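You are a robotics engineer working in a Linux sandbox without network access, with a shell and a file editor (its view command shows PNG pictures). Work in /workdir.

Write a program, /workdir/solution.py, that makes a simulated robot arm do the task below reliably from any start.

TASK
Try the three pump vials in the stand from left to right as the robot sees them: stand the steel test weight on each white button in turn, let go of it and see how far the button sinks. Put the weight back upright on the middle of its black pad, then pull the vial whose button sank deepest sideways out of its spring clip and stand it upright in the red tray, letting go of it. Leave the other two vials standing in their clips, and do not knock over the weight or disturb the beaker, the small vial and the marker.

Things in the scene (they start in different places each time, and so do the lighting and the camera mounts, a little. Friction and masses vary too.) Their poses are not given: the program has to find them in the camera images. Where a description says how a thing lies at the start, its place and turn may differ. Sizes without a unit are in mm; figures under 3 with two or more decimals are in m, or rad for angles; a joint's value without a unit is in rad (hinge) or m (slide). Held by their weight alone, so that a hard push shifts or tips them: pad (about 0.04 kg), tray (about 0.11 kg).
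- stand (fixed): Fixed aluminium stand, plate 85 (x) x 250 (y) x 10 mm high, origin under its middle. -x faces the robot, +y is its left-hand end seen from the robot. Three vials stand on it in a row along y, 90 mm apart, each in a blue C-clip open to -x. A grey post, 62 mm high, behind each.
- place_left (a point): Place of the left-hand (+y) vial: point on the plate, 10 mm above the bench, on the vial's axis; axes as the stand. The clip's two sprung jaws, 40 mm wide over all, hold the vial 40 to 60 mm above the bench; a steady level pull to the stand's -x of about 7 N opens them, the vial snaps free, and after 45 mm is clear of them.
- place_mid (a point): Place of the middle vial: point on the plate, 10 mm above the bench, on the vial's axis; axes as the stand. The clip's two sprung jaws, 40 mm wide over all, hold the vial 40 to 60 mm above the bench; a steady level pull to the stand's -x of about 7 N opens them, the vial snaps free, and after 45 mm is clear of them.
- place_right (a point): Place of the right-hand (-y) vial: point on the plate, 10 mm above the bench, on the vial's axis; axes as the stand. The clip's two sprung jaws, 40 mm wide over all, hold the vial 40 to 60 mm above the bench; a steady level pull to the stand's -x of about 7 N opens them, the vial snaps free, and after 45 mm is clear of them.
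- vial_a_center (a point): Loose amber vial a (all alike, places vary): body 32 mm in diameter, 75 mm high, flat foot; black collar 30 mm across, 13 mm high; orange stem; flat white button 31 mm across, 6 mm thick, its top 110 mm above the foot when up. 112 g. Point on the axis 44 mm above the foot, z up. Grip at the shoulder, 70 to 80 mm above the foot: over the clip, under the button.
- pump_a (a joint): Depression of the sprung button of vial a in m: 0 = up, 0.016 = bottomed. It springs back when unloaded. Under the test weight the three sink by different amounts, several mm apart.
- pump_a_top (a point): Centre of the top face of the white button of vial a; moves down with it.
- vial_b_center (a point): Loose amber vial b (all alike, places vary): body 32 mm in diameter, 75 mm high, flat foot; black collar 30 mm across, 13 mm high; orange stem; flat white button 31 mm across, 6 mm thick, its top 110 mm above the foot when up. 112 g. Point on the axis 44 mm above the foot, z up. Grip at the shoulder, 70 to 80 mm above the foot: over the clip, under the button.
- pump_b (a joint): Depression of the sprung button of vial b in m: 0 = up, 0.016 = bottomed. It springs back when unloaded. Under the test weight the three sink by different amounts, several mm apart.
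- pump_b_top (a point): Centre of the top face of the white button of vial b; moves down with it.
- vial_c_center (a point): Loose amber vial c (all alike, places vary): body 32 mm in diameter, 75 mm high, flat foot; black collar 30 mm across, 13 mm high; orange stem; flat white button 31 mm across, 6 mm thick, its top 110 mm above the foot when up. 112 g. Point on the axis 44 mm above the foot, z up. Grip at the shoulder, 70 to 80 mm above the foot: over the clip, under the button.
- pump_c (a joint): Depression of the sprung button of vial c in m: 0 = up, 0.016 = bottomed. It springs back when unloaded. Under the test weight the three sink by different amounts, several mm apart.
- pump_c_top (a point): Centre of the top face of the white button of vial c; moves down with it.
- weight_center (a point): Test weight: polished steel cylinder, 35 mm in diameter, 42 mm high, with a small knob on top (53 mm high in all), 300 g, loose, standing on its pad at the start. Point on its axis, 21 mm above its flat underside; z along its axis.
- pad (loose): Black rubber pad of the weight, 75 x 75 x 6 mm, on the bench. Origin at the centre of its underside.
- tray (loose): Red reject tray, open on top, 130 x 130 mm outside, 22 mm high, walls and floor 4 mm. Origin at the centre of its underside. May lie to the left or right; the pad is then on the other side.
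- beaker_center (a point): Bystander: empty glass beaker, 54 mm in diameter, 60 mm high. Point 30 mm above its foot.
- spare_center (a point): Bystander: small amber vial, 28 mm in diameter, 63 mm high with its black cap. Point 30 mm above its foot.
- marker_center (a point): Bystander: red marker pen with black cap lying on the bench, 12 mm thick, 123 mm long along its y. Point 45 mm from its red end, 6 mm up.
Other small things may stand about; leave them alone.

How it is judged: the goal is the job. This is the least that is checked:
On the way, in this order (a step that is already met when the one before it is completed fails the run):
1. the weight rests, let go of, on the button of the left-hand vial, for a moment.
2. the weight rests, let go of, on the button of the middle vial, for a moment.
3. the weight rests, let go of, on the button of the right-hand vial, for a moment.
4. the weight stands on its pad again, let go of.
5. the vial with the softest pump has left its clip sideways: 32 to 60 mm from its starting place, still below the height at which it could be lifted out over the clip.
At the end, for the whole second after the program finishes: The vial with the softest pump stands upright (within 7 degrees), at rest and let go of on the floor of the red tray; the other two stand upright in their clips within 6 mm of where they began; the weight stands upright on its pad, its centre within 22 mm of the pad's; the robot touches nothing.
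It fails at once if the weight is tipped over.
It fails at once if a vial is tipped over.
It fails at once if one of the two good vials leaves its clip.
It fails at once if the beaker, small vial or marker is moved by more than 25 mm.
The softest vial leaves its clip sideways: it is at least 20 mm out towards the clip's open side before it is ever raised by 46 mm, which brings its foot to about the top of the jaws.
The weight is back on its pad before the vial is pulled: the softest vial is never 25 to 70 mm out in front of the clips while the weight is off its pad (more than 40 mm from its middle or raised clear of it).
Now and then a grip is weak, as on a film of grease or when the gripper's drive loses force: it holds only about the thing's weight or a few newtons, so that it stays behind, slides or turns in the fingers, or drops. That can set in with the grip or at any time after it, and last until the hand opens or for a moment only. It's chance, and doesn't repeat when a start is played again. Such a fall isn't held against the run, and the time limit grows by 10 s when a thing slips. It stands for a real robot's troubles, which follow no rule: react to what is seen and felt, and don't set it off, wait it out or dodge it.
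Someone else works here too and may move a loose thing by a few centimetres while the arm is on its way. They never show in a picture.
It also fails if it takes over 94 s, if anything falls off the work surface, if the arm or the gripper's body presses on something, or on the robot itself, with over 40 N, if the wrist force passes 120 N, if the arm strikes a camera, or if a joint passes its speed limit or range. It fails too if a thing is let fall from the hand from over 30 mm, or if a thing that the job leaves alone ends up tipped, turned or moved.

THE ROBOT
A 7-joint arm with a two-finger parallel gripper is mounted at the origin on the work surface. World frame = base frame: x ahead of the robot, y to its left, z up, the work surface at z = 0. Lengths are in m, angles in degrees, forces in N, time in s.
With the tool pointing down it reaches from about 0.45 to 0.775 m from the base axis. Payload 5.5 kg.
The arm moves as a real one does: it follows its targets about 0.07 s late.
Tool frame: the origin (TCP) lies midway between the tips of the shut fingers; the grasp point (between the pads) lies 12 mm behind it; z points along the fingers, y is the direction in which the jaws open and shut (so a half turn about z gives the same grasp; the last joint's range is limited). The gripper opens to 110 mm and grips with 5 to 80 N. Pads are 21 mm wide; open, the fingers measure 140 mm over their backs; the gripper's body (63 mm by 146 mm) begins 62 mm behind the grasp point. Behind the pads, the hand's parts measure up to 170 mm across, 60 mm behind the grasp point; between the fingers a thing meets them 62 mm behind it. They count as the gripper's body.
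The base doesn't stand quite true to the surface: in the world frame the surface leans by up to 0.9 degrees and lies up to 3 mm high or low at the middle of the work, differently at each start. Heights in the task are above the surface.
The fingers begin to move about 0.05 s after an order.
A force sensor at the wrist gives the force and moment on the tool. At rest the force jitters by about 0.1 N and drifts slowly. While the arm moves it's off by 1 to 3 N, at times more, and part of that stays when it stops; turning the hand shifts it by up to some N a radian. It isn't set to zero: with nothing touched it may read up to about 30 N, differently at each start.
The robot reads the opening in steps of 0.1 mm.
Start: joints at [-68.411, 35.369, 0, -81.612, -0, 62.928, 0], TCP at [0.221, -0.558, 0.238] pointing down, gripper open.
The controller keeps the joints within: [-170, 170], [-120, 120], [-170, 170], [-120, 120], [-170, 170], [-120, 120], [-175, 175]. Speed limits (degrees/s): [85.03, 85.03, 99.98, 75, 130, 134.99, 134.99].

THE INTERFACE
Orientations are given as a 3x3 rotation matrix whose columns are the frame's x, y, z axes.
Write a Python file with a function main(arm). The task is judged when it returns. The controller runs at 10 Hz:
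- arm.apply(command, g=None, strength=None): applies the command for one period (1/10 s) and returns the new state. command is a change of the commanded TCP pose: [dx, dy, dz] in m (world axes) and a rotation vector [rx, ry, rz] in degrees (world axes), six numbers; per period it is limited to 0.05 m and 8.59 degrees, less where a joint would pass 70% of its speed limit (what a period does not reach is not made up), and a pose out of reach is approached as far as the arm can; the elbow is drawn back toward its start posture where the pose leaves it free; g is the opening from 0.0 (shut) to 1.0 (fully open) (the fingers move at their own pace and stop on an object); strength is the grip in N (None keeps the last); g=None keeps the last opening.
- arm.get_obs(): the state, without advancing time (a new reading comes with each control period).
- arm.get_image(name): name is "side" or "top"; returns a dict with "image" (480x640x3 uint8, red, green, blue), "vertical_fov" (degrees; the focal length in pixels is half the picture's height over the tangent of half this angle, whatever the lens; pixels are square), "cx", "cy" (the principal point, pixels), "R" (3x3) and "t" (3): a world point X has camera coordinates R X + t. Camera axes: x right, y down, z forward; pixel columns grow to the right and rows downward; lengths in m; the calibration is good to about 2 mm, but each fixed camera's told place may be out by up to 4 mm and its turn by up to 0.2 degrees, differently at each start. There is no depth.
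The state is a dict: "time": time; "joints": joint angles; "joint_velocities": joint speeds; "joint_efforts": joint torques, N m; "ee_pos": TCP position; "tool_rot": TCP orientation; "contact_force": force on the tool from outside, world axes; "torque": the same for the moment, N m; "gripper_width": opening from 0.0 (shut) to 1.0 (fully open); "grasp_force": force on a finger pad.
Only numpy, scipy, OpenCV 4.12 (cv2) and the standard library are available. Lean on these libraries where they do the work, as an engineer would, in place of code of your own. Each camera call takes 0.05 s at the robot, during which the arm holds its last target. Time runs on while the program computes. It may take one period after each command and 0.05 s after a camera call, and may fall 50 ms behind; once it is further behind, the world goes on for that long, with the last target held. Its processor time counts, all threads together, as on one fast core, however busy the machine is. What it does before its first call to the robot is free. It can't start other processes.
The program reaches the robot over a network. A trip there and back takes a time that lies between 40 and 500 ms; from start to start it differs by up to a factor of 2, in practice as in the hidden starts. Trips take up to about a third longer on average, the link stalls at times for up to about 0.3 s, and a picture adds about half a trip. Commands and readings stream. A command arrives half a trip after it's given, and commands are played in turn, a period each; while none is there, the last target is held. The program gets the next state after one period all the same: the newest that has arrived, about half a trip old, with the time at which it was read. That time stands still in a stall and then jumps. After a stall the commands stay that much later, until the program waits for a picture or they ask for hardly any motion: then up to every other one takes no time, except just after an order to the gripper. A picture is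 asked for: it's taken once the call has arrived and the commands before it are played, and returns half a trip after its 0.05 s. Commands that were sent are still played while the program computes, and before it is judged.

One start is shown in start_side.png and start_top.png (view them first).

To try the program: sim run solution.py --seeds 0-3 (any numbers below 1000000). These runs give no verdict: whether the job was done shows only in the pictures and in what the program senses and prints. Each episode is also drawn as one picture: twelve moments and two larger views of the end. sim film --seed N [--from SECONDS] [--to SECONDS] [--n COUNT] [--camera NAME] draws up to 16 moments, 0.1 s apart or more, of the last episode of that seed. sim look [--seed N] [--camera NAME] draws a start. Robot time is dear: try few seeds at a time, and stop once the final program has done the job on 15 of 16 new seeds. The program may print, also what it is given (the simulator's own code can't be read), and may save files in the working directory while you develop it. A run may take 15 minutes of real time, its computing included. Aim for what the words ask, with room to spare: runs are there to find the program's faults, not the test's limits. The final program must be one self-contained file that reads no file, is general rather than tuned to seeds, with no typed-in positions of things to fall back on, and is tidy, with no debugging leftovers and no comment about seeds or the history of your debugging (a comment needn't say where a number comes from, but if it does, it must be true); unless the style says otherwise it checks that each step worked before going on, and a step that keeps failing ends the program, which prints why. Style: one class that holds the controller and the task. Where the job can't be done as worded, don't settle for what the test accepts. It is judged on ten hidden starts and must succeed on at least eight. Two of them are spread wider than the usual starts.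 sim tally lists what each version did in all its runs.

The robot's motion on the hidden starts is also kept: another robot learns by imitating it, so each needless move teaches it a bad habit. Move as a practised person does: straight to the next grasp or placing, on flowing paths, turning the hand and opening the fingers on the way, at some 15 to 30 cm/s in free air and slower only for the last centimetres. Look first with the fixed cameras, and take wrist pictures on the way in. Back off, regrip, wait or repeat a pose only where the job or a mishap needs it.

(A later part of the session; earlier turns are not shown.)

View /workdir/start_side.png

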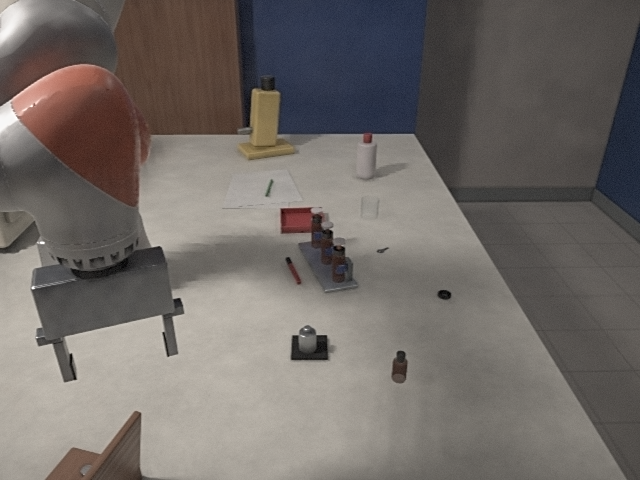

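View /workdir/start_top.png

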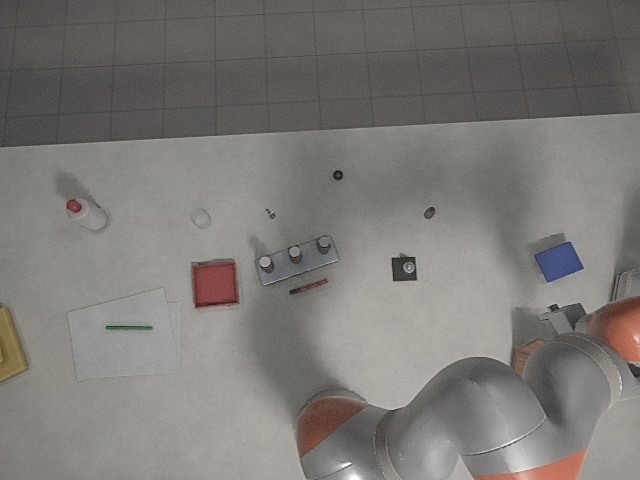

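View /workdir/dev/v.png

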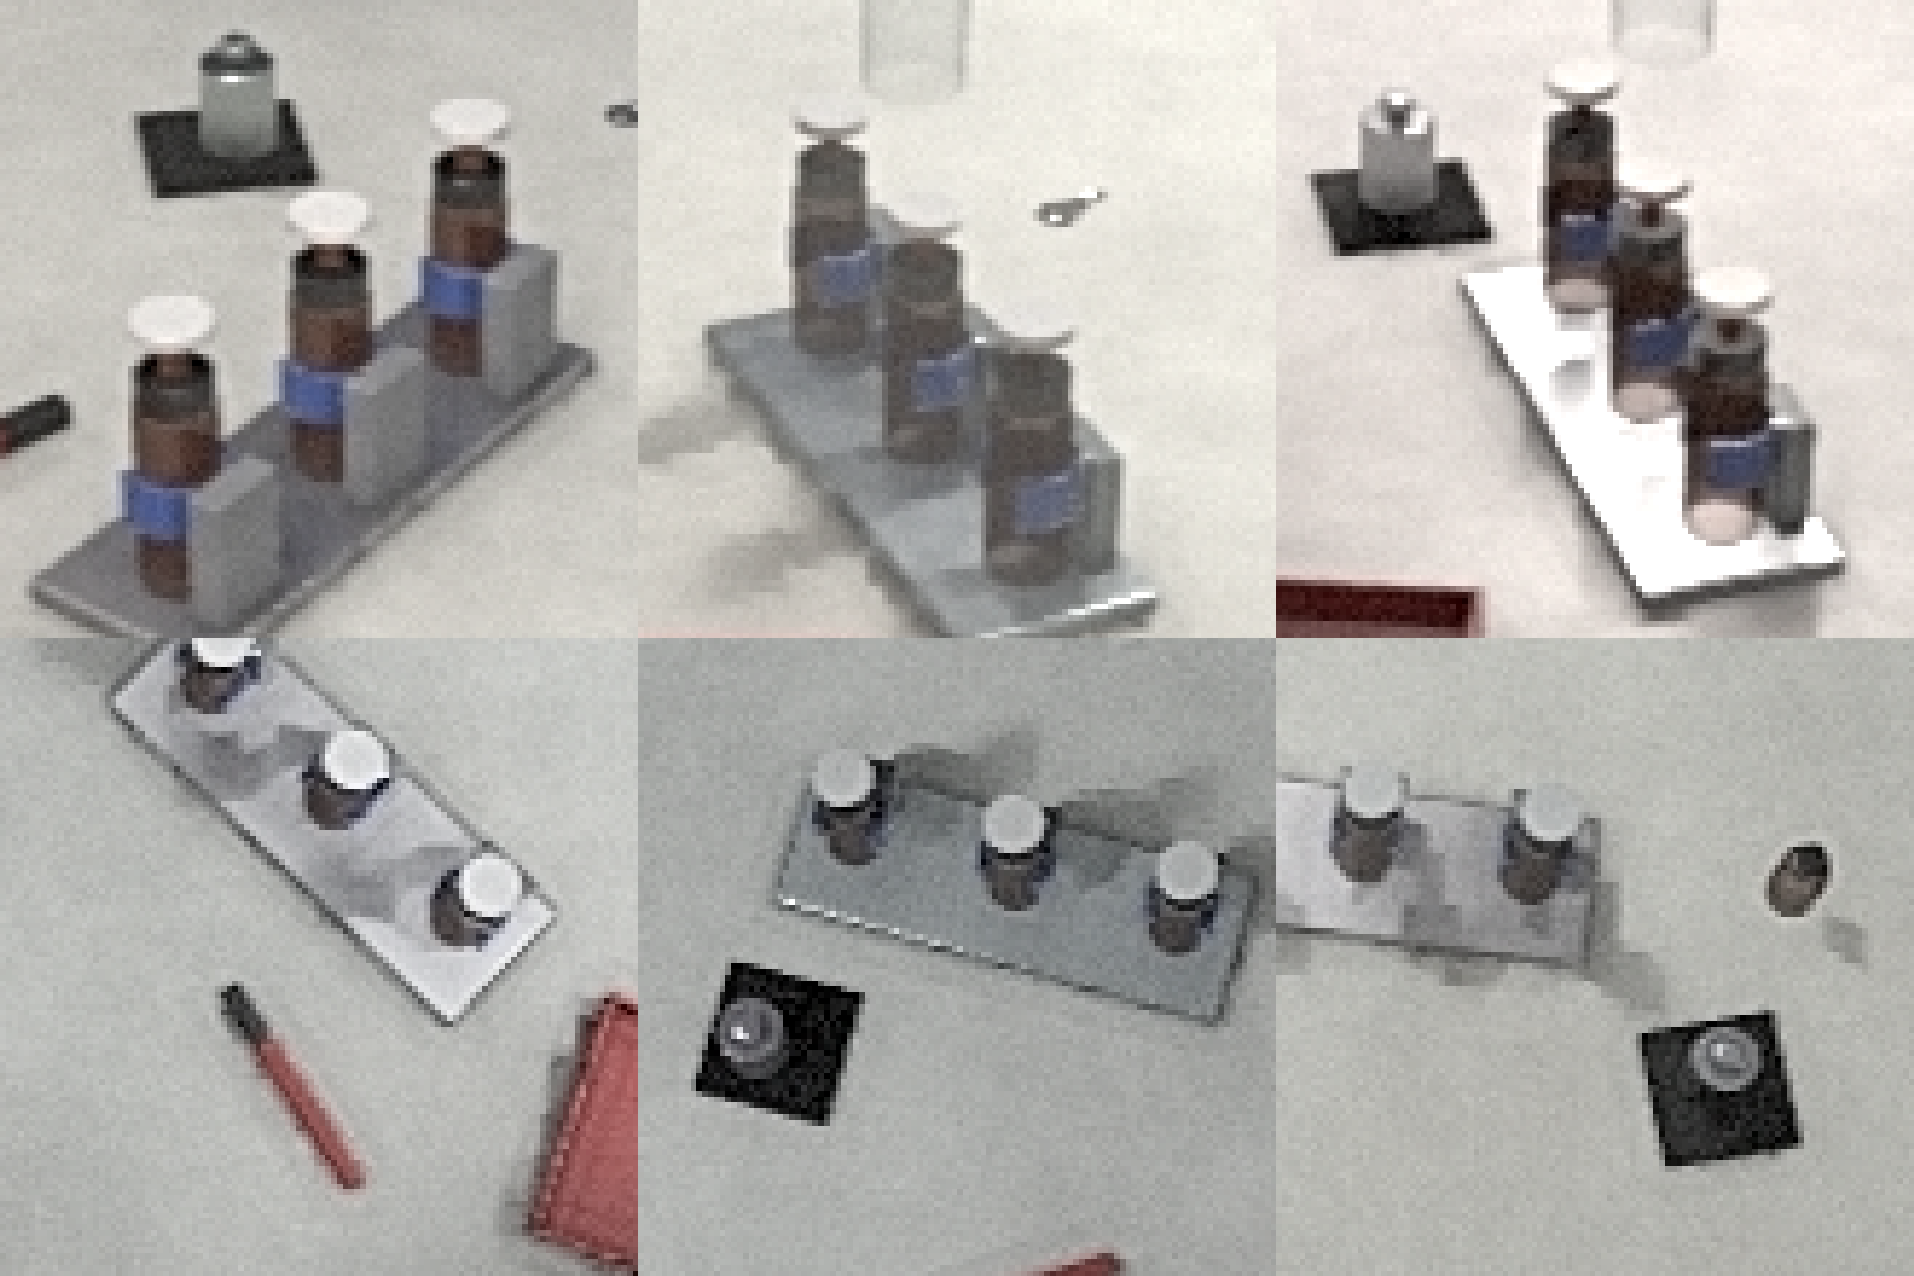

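```bash
cd /workdir; cat > dev/vis.py <<'E'
import itertools, cv2, numpy as np
from scipy.optimize import least_squares
from scipy.spatial.transform import Rotation
cv2.setNumThreads(1)
UP=np.array([0,0,1.])
RING=np.array([[np.cos(a),np.sin(a),0] for a in np.linspace(0,2*np.pi,20,endpoint=False)])
def heading(a): return np.array([np.cos(a),np.sin(a),0.])
def cylinder(foot,d,z0,z1): return np.vstack([foot+RING*d/2+UP*z0,foot+RING*d/2+UP*z1])
def block(foot,yaw,sx,sy,z0,z1):
    return np.array([foot+heading(yaw)*i*sx/2+heading(yaw+np.pi/2)*j*sy/2+UP*z for i in(-1,1) for j in(-1,1) for z in(z0,z1)])
def capped(foot,d,z0,z1): return [cylinder(foot,d,z0,z1),cylinder(foot,d,z1,z1)]
def vial_parts(foot,yaw,sink=0):
    return [block(foot+heading(yaw)*.025,yaw,.012,.04,0,.052),cylinder(foot,.032,0,.03),cylinder(foot,.038,.03,.05),cylinder(foot,.032,.05,.075),*capped(foot,.030,.075,.088),cylinder(foot,.010,.088,.104-sink),*capped(foot,.031,.105-sink,.110-sink)]
def weight_parts(foot): return [*capped(foot,.035,0,.042),*capped(foot,.014,.044,.053)]
class View:
    def __init__(s,shot):
        s.image=shot['image'].astype(np.float32); s.R=np.array(shot['R']); s.t=np.array(shot['t'])
        s.f=s.image.shape[0]/2/np.tan(np.radians(shot['vertical_fov'])/2); s.c=np.array([shot['cx'],shot['cy']])
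        s.eye=-s.R.T@s.t
    def project(s,X):
        c=np.asarray(X)@s.R.T+s.t
        return s.c+s.f*c[...,:2]/c[...,2:]
    def backproject(s,px,z):
        ray=s.R.T@np.append((px-s.c)/s.f,1)
        return s.eye+ray*(z-s.eye[2])/ray[2]
    def plan(s,img,z,origin,shape,cell):
        K=np.array([[s.f,0,s.c[0]],[0,s.f,s.c[1]],[0,0,1]])
        H=K@np.column_stack([s.R[:,0]*cell,s.R[:,1]*cell,s.R@[origin[0],origin[1],z]+s.t])
        return cv2.warpPerspective(img,H,shape,flags=cv2.INTER_LINEAR|cv2.WARP_INVERSE_MAP,borderMode=cv2.BORDER_REPLICATE)
    def outline(s,part):
        h=cv2.convexHull(s.project(part).astype(np.float32))[:,0].astype(float)
        e=np.roll(h,-1,0)-h; n=np.column_stack([-e[:,1],e[:,0]]); l=np.linalg.norm(n,axis=1); k=l>1e-3
        n=n[k]/l[k,None]
        return n,np.sum(n*h[k],1)
    def depth_in(s,part,px):
        n,o=s.outline(part); return (px@n.T-o).min(1)
    def match(s,parts,focus,reach,hidden=(),margin=2.5,debug=None):
        p=s.project(focus); lo=np.floor(p.min(0)-margin-1).astype(int); hi=np.ceil(p.max(0)+margin+1).astype(int)
        px=np.mgrid[lo[0]:hi[0]+1,lo[1]:hi[1]+1].reshape(2,-1).T
        px=px[s.depth_in(focus,px)>-margin]
        for h in hidden: px=px[s.depth_in(h,px)<-1]
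        edges=[s.outline(q) for q in parts]
        edges=[(n,px@n.T-o) for n,o in edges]
        edges=[(n,d) for n,d in edges if d.min(1).max()>-1]
        slope=(px-px.mean(0))/20
        def layers(shift):
            free=np.ones(len(px)); L=[]
            for n,d in edges[::-1]:
                a=np.clip(.5+(d-n@shift).min(1)/1.4,0,1); L.append(free*a); free=free*(1-a)
            return np.column_stack(L+[free,free[:,None]*slope])
        def unexplained(L,I): return I-L@np.linalg.solve(L.T@L+1e-2*np.eye(L.shape[1]),L.T@I)
        steps=np.mgrid[-reach[0]:reach[0]+1,-reach[1]:reach[1]+1].reshape(2,-1).T
        at=px[:,None]+steps
        I=s.image[np.clip(at[...,1],0,479),np.clip(at[...,0],0,639)]
        I=I-I.mean(0)
        res=unexplained(layers(np.zeros(2)),I.reshape(len(px),-1)).reshape(I.shape)
        cost=(res**2).sum((0,2))/(I**2).sum((0,2))
        k=cost.argmin(); I=I[:,k]
        fit=least_squares(lambda d:unexplained(layers(d),I).ravel(),np.zeros(2),bounds=(-1.5,1.5),loss='soft_l1',f_scale=10,xtol=1e-2,ftol=1e-4,max_nfev=8)
        if debug is not None:
            im=np.zeros((hi[1]-lo[1]+1,hi[0]-lo[0]+1,3)); m=im.copy(); J=s.image[px[:,1]+steps[k][1],px[:,0]+steps[k][0]]
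            im[px[:,1]-lo[1],px[:,0]-lo[0]]=J; m[px[:,1]-lo[1],px[:,0]-lo[0]]=J-fit.fun.reshape(-1,3); debug.append(np.hstack([im,m]))
        return steps[k]+fit.x,1-(fit.fun**2).sum()/(I**2).sum()
ORG=np.array([.28,-.55]); CELL=.003; SHAPE=(210,367)
def find_row(top):
    g=cv2.GaussianBlur(top.image.mean(2),(0,0),2)
    bg=cv2.medianBlur(top.image.mean(2).astype('u1'),41).astype(np.float32)
    hi,lo,b=(top.plan(i,z,ORG,SHAPE,CELL) for i,z in((g,.12),(g,.025),(bg,.06)))
    sc=(np.minimum(hi,1.2*b)-lo)/b
    pk=np.argwhere((sc==cv2.dilate(sc,np.ones((11,11))))&(sc>.15))
    xy=ORG+pk[:,::-1]*CELL; v=sc[pk[:,0],pk[:,1]]
    best=None
    for i,j in itertools.combinations(range(len(xy)),2):
        d=xy[j]-xy[i]
        if abs(np.hypot(*d)-.18)>.012: continue
        e=np.linalg.norm(xy-(xy[i]+xy[j])/2,axis=1); m=e.argmin()
        if e[m]>.008: continue
        q=min(v[[i,j,m]])-np.ptp(v[[i,j,m]])
        if best is None or q>best[0]: best=(q,(xy[i]+xy[j]+xy[m])/3,np.arctan2(-d[0],d[1]))
    return best
def find_square(view,kind,hidden=()):
    size,h={'pad':(.075,.006),'tray':(.13,.022)}[kind]
    im=cv2.GaussianBlur(view.image,(0,0),.8); g=im.mean(2)
    if kind=='tray': f=np.clip(((im[...,0]-im[...,1:].max(2))/(g+10)-.17)/.08,-1,1)
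    else:
        bg=cv2.medianBlur(g.astype('u1'),81)
        f=np.clip((.6-im.max(2)/(bg+1.))/.12,-1,1).astype(np.float32)
    for p in hidden: cv2.fillConvexPoly(f,cv2.convexHull(view.project(p).round().astype(np.int32)),0)
    P=view.plan(f,h/2,ORG,SHAPE,CELL)
    best=(-9,)
    n=int(size/CELL)
    for yaw in np.radians(np.arange(0,90,7.5)):
        T=np.zeros((2*n+1,2*n+1),np.float32)
        for s_,v in((size+.024,-.5),(size,1)):
            cv2.fillConvexPoly(T,cv2.convexHull(((block(np.zeros(3),yaw,s_,s_,0,0)[:,:2]/CELL+n)*16).astype(np.int32)),v,shift=4)
        S=cv2.filter2D(P,-1,T)/np.abs(T).sum()
        _,m,_,loc=cv2.minMaxLoc(S)
        if m>best[0]: best=(m,ORG+np.array(loc)*CELL,yaw)
    return best
E
cat > dev/t1.py <<'E'
import sys,pickle,glob,time; sys.path.insert(0,'dev')
from vis import *
np.set_printoptions(precision=1,suppress=True,linewidth=200)
rows=[]
for f in sorted(glob.glob('dev/caps/s*.pkl')):
    d=pickle.load(open(f,'rb')); top=View(d['top'][0]); side=View(d['side'][0]); t=time.time()
    q,c,yaw=find_row(top); pad=find_square(top,'pad'); tray=find_square(top,'tray'); t1=time.time()-t
    dbg=[]
    feet=[np.append(c,.01)+heading(yaw+np.pi/2)*k for k in(.09,0,-.09)]
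    B=[]
    for ft in feet:
        s,sc=top.match(vial_parts(ft,yaw),cylinder(ft,.032,.07,.11),(3,3),debug=dbg); B.append(top.backproject(top.project(ft+.11*UP)+s,.12))
    B=np.array(B); c=B.mean(0); dd=B[0]-B[2]; yaw=np.arctan2(-dd[0],dd[1])
    feet=[np.append(c[:2],.01)+heading(yaw+np.pi/2)*k for k in(.09,0,-.09)]
    S=[];Q=[]
    for ft in feet:
        s,sc=side.match(sum((vial_parts(g,yaw) for g in feet),[]),cylinder(ft,.032,.06,.11),(5,4),debug=dbg); S.append(s);Q.append(sc)
    pf=np.append(pad[1],0); w=pf+.006*UP
    s,sc=top.match(weight_parts(w),cylinder(w,.035,0,.042),(8,8),debug=dbg,margin=2); w=top.backproject(top.project(w+.042*UP)+s,.048)-.042*UP
    pp=block(pf,pad[2],.075,.075,0,.006)
    s,sc=top.match([pp]+weight_parts(w),cylinder(w,.035,0,.042),(1,1),debug=dbg); w=top.backproject(top.project(w+.042*UP)+s,.048)-.042*UP
    s2,sc2=side.match([pp]+weight_parts(w),cylinder(w,.035,0,.053),(5,4),debug=dbg)
    print(f[-7:-4],'%.2f %.2f q %.2f %.2f %.2f'%(t1,time.time()-t,q,pad[0],tray[0]),c[:2]*1e3,'%.0f'%np.degrees(yaw),'L %.1f'%(np.linalg.norm(dd)*1e3),np.array(S).T.ravel(),'w',w[:2]*1e3,(w-pf)[:2]*1e3,s2,'%.2f %.2f %.2f'%(min(Q),sc,sc2),tray[1]*1e3)
    r=np.zeros((36,380,3));x=0
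    for im in dbg: r[:im.shape[0],x:x+im.shape[1]]=im[:36,:380-x]; x+=im.shape[1]
    rows.append(r)
cv2.imwrite('dev/v.png',cv2.resize(np.clip(np.vstack(rows[10:22])*1.3,0,255).astype('u1'),None,fx=4.5,fy=4.5,interpolation=cv2.INTER_NEAREST)[:,:,::-1])
E
OMP_NUM_THREADS=1 python3 dev/t1.py
```

View /workdir/dev/v.png

```text
s00 0.15 0.29 q 0.53 0.69 0.92 [606.  56.] -29 L 180.8 [-1.8 -1.5 -1.6 -0.6 -0.3  0.2] w [ 527.2 -295.1] [-25.8  23.9] [5.5 5.5] 0.92 0.86 0.77 [397. 284.]
s01 0.15 0.28 q 0.64 0.68 0.91 [684.9 -21.8] -13 L 179.3 [3.1 3.8 3.6 4.  4.2 4.3] w [ 508.4 -316.4] [ 0.4 -0.4] [3.3 4.3] 0.89 0.82 0.85 [508. 326.]
s02 0.14 0.25 q 0.70 0.72 0.94 [592.3   3.9] 13 L 180.1 [-1.4 -2.  -1.9 -0.1 -0.1  0.2] w [498.  198.2] [-1.   4.2] [-1.5 -0.1] 0.94 0.84 0.90 [ 442. -190.]
s03 0.14 0.27 q 0.56 0.71 0.92 [543.2  59.8] 1 L 180.1 [0.5 0.3 0.3 2.  1.9 1.9] w [ 469.2 -295.2] [0.2 8.8] [0.3 3. ] 0.93 0.85 0.86 [418. 296.]
s04 0.19 0.37 q 0.63 0.70 0.94 [643.5  76. ] -16 L 179.5 [-0.1  0.4  0.5 -0.6 -0.8 -0.9] w [ 590.7 -139.9] [-4.3 11.1] [ 0.7 -1.2] 0.90 0.87 0.75 [457. 197.]
s05 0.19 0.32 q 0.61 0.78 0.93 [625.4  10.5] -21 L 179.5 [-0.1  0.7  0.9 -0.4 -0.1  0.4] w [548.  155.4] [-5.   9.4] [-0.3 -0.9] 0.93 0.76 0.86 [ 382. -211.]
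s06 0.15 0.28 q 0.55 0.65 0.92 [605.3 -36.9] -3 L 180.5 [ 1.2  0.9  0.6 -0.9 -1.1 -1.2] w [370.2 278.8] [-11.8   3.8] [ 1.6 -1.7] 0.90 0.80 0.84 [ 565. -295.]
s07 0.15 0.30 q 0.57 0.72 0.95 [593.   -6.1] -28 L 180.1 [-1.7 -1.1 -0.8 -1.1 -0.6 -0.2] w [ 484.9 -202.8] [ 6.9 -0.8] [-0.9 -0.5] 0.93 0.85 0.71 [436. 224.]
s08 0.15 0.24 q 0.52 0.66 0.93 [658.8 106.4] 32 L 179.6 [-0.6 -1.  -1.1  2.1  2.   2.4] w [426.1 224.8] [-0.9 -2.2] [-0.5  1.1] 0.95 0.88 0.86 [ 502. -217.]
s09 0.15 0.31 q 0.66 0.67 0.93 [572.   33.5] -6 L 179.3 [-3.4 -3.6 -3.6  0.5  0.5  0.4] w [ 507.9 -290.1] [ 5.9 -1.1] [-4.2  0. ] 0.82 0.85 0.88 [550. 290.]
s10 0.14 0.25 q 0.62 0.62 0.92 [633.8 -56.1] -22 L 179.6 [-0.7 -0.1  0.  -1.8 -1.9 -1.9] w [340.8 332.3] [-2.2  0.3] [-0.8 -3.2] 0.92 0.84 0.92 [ 532. -310.]
s11 0.15 0.29 q 0.51 0.62 0.89 [672.7  21. ] -20 L 179.6 [ 2.4  2.9  2.8 -0.1 -0.4 -0.6] w [ 521.4 -319.8] [-1.6  8.2] [ 3.  -0.3] 0.94 0.88 0.75 [349. 305.]
s12 0.14 0.26 q 0.61 0.61 0.92 [632.4 101.6] 16 L 180.3 [-4.9 -4.4 -3.8  0.4 -0.3 -0.8] w [ 499.5 -303.7] [3.5 9.3] [-2.6 -1.5] 0.95 0.91 0.80 [424. 341.]
s13 0.16 0.28 q 0.52 0.61 0.92 [517.4  16.6] -13 L 179.7 [-2.  -1.8 -1.7 -0.2 -0.2 -0.1] w [547.1 251.9] [-2.9  9.9] [-1.7 -0.3] 0.88 0.89 0.65 [ 595. -331.]
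s14 0.15 0.27 q 0.61 0.72 0.93 [617.3 -70.6] 3 L 179.7 [ 0.3 -0.3 -0.4  1.7  1.4  1.5] w [467.  243.1] [-11.    4.1] [0.4 2.3] 0.91 0.89 0.89 [ 427. -199.]
s15 0.14 0.27 q 0.47 0.62 0.92 [654.8  61.1] -0 L 179.4 [0.2 0.2 0.2 1.9 2.  2.4] w [493.7 261.4] [ 3.7 -7.6] [0.1 0.5] 0.95 0.89 0.85 [ 532. -145.]
s16 0.15 0.25 q 0.58 0.67 0.87 [ 510.2 -126.5] -40 L 180.0 [ 0.1  0.2  0.2 -1.2 -1.6 -1.8] w [480.9 136. ] [ 5.9 -1. ] [-0.2 -1. ] 0.91 0.85 0.81 [ 337. -319.]
s17 0.16 0.31 q 0.58 0.64 0.91 [639.6  22.2] 0 L 179.5 [1.3 1.2 1.4 0.5 0.8 0.9] w [375.3 189. ] [-3.7 -5. ] [1.1 0.3] 0.93 0.82 0.92 [ 547. -280.]
s18 0.15 0.28 q 0.61 0.75 0.91 [598.3 -18.6] -14 L 180.3 [-0.4  0.1 -0.1 -2.6 -2.6 -2.4] w [353.4 232.4] [-10.6   2.4] [-0.1 -1.6] 0.91 0.77 0.83 [ 595. -277.]
s19 0.15 0.27 q 0.56 0.66 0.91 [612.2  47.5] -28 L 179.8 [-0.5 -0.2  0.1 -0.1  0.5  1. ] w [360.8 304.1] [-0.2  8.1] [-0.5 -0.1] 0.93 0.82 0.86 [ 361. -319.]
s20 0.18 0.33 q 0.62 0.68 0.91 [663.5 -55.6] -14 L 180.8 [-0.4 -0.3 -0.5 -0.1 -0.4 -0.6] w [480.7 280.9] [-0.3 -3.1] [0.3 1.9] 0.91 0.85 0.93 [ 511. -289.]
s21 0.16 0.29 q 0.39 0.73 0.90 [686.5 -87.3] -14 L 181.3 [-1.8 -2.8 -4.9  2.7  2.3  2.1] w [ 537.  -251.5] [8.  4.5] [-2.8  2.1] 0.78 0.83 0.84 [361. 263.]
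s22 0.14 0.27 q 0.56 0.65 0.91 [575.9 -45. ] 19 L 180.0 [-0.4 -1.  -1.   0.2  0.  -0.1] w [401.  221.8] [-2.   3.8] [-0.8  0. ] 0.94 0.88 0.85 [ 472. -247.]
s23 0.15 0.26 q 0.52 0.57 0.92 [614.8 -30.2] -20 L 180.5 [-2.9 -2.6 -2.6 -0.8 -1.1 -1.4] w [ 543.1 -245.4] [2.1 4.6] [-3.  -1.3] 0.92 0.93 0.75 [394. 248.]
```

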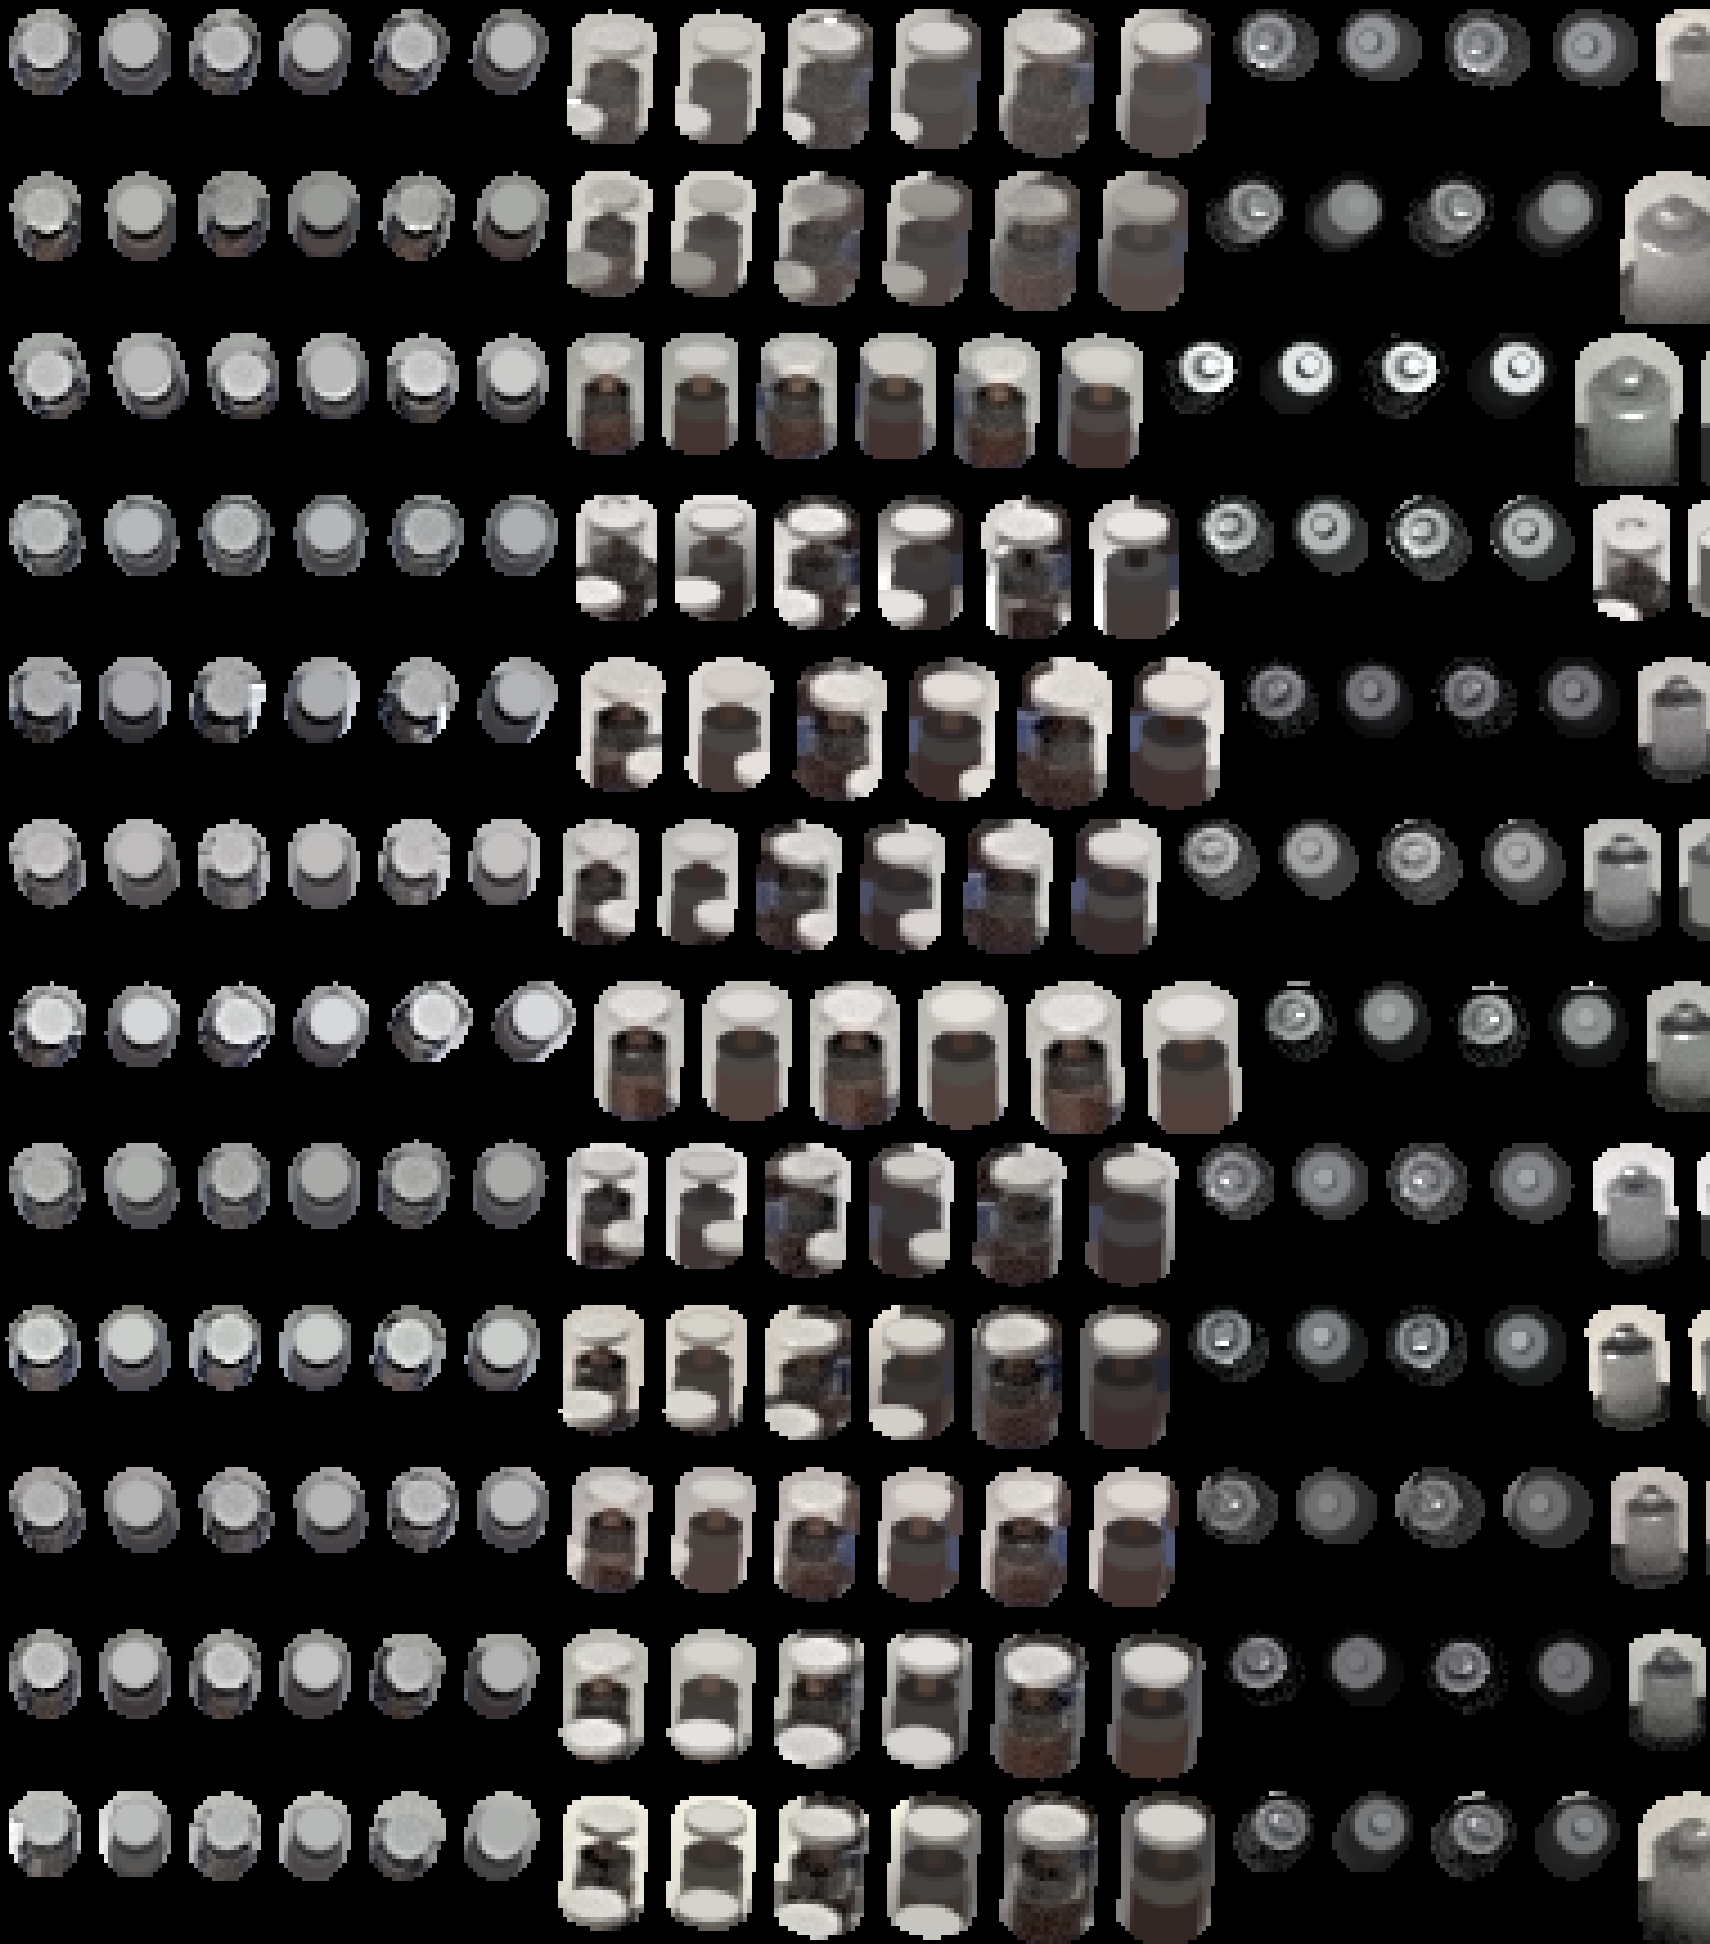

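```bash
cd /workdir; mkdir -p dev/ex; cat dev/vis.py > dev/e1.py; cat >> dev/e1.py <<'E'
import pickle
def tool(a):
    y=heading(a); return np.column_stack([np.cross(y,-UP),y,-UP])
def main(arm):
    log=[];shots=[]
    st={'o':arm.get_obs()}; st['p']=st['o']['ee_pos'].copy(); st['R']=st['o']['tool_rot'].copy()
    def step(p,R,g=None,s=None):
        o=arm.apply(np.r_[p-st['p'],Rotation.from_matrix(R@st['R'].T).as_rotvec(degrees=True)],g,s); st.update(o=o,p=p,R=R); log.append((p,o,g))
    def go(p,a,v=.2,g=None):
        p0=st['p'];R0=st['R'];rv=Rotation.from_matrix(tool(a)@R0.T).as_rotvec()
        n=max(4,int(np.linalg.norm(p-p0)/v*15))
        for i in range(1,n+1):
            u=i/n;u=u*u*(3-2*u); step(p0+(p-p0)*u,Rotation.from_rotvec(rv*u).as_matrix()@R0,g)
    def hold(n,g=None,s=None):
        for i in range(n): step(st['p'],st['R'],g,s)
    def pic(tag,c='side'):
        im=arm.get_image(c); o=arm.get_obs(); shots.append((tag,c,im,o,st['p'])); print(tag,o['time'],(o['ee_pos']-st['p'])*1e3); return View(im)
    top=pic('start','top'); side=pic('start')
    q,c,yaw=find_row(top); pad=find_square(top,'pad'); tray=find_square(top,'tray')
    feet=[np.append(c,.01)+heading(yaw+np.pi/2)*k for k in(.09,0,-.09)]
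    B=[]
    for ft in feet:
        s,sc=top.match(vial_parts(ft,yaw),cylinder(ft,.032,.07,.11),(3,3)); B.append(top.backproject(top.project(ft+.11*UP)+s,.12))
    dd=B[0]-B[2]; yaw=np.arctan2(-dd[0],dd[1])
    pf=np.append(pad[1],0); w=pf+.006*UP
    s,sc=top.match(weight_parts(w),cylinder(w,.035,0,.042),(5,5),margin=2); w=top.backproject(top.project(w+.042*UP)+s,.048)-.042*UP
    go(w+.08*UP,0,g=.6); pic('hover'); pic('hover','top')
    go(w+.01*UP,0); pic('low'); hold(8,0,30); pic('grip')
    go(w+.15*UP,0)
    for k,b in enumerate(B):
        go(b+.04*UP,0); pic('above%d'%k); go(b+.008*UP,0,.1); pic('held%d'%k); hold(5,.6); pic('free%d'%k); hold(3); pic('free%d'%k)
        hold(7,0); go(b+.04*UP,0)
    go(pf+.16*UP,0); go(pf+.05*UP,0); pic('padhover'); go(pf+.018*UP,0,.06); hold(5,.6); go(pf+.16*UP,0)
    b=B[1]; go(b+.03*UP,yaw); pic('vhover'); go(b-.046*UP-.001*heading(yaw),yaw,.1); pic('vlow'); hold(8,0,45); pic('vgrip')
    go(b-.044*UP-.07*heading(yaw),yaw,.06); pic('pulled'); go(st['p']+.04*UP,yaw); t=np.append(tray[1],0); go(t+.12*UP,yaw); pic('thover'); go(t+.069*UP,yaw,.06); hold(5,.6); go(t+.16*UP,yaw); pic('end')
    pickle.dump((log,shots),open('/workdir/dev/ex/e1_%d.pkl'%int(c[0]*1e3),'wb'))
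E
sim run dev/e1.py --seeds 7; ls dev/ex pics
```

```text
seed 7: ran (38.53 s, 0.21 s of it while the program computed)
  peaks (forces smoothed over 0.04 s; joint_speed as a share of its limit): {'wrist_N': 20.81, 'joint_speed': 0.32}
  printed:
    start 0.175 [ 0.00439244 -0.00123274  0.00618046]
    start 0.4417 [ 0.0013787  -0.00346392  0.00881079]
    hover 4.5 [-0.01347637  0.00168903 -0.00043813]
    hover 4.7833 [0.00561118 0.00075513 0.00810443]
    low 5.5583 [-0.21811928  0.07540509 -0.04917232]
    grip 6.625 [ 0.00193451 -0.02301545  0.00021956]
    above0 10.1917 [-0.09964782  0.02684007 -0.13632649]
    held0 10.8667 [-0.10031652  0.00497352 -0.06918601]
    free0 11.8083 [ 3.34182554e-05 -2.33099124e-03  6.44160355e-03]
    free0 12.4167 [ 0.00246057 -0.0129569   0.00622038]
    above1 14.4 [-0.07020976 -0.19353891 -0.06045221]
    held1 15.0583 [0.25029696 0.03410341 0.54596058]
    free1 15.8667 [ 0.00123946 -0.0087778   0.00527999]
    free1 16.4667 [ 0.00169745 -0.0010706   0.00582576]
    above2 18.4333 [-0.06235784 -0.13258578 -0.05435702]
    held2 19.1 [0.03184828 0.01153701 0.0971801 ]
    free2 19.8667 [-0.00137689 -0.01235398  0.00385661]
    free2 20.425 [ 0.00613279 -0.00471076  0.00723242]
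    padhover 23.6 [-0.25595916  0.08417617 -0.1024037 ]
    vhover 27.8583 [-0.03917239  0.01656925 -0.00984019]
    vlow 29.2667 [-0.05430965 -0.04179495 -0.02803882]
    vgrip 30.3333 [ 0.00416909 -0.01798832  0.0101496 ]
    pulled 32.3083 [-0.03912486 -0.02298273 -0.02661224]
    thover 34.575 [-0.03483456  0.00045701 -0.02304284]
    end 37.1583 [0.18643857 0.08581995 0.0228075 ]
seed 7 drawn, picture: /workdir/pics/film_25_7.png
1 run
dev/ex:
e1_596.pkl

pics:
film_25_7.png
look_1.png
look_10.png
look_11.png
look_12.png
look_13.png
look_14.png
look_15.png
look_16.png
look_2.png
look_3.png
look_4.png
look_5.png
look_6.png
look_7.png
look_8.png
look_9.png
```

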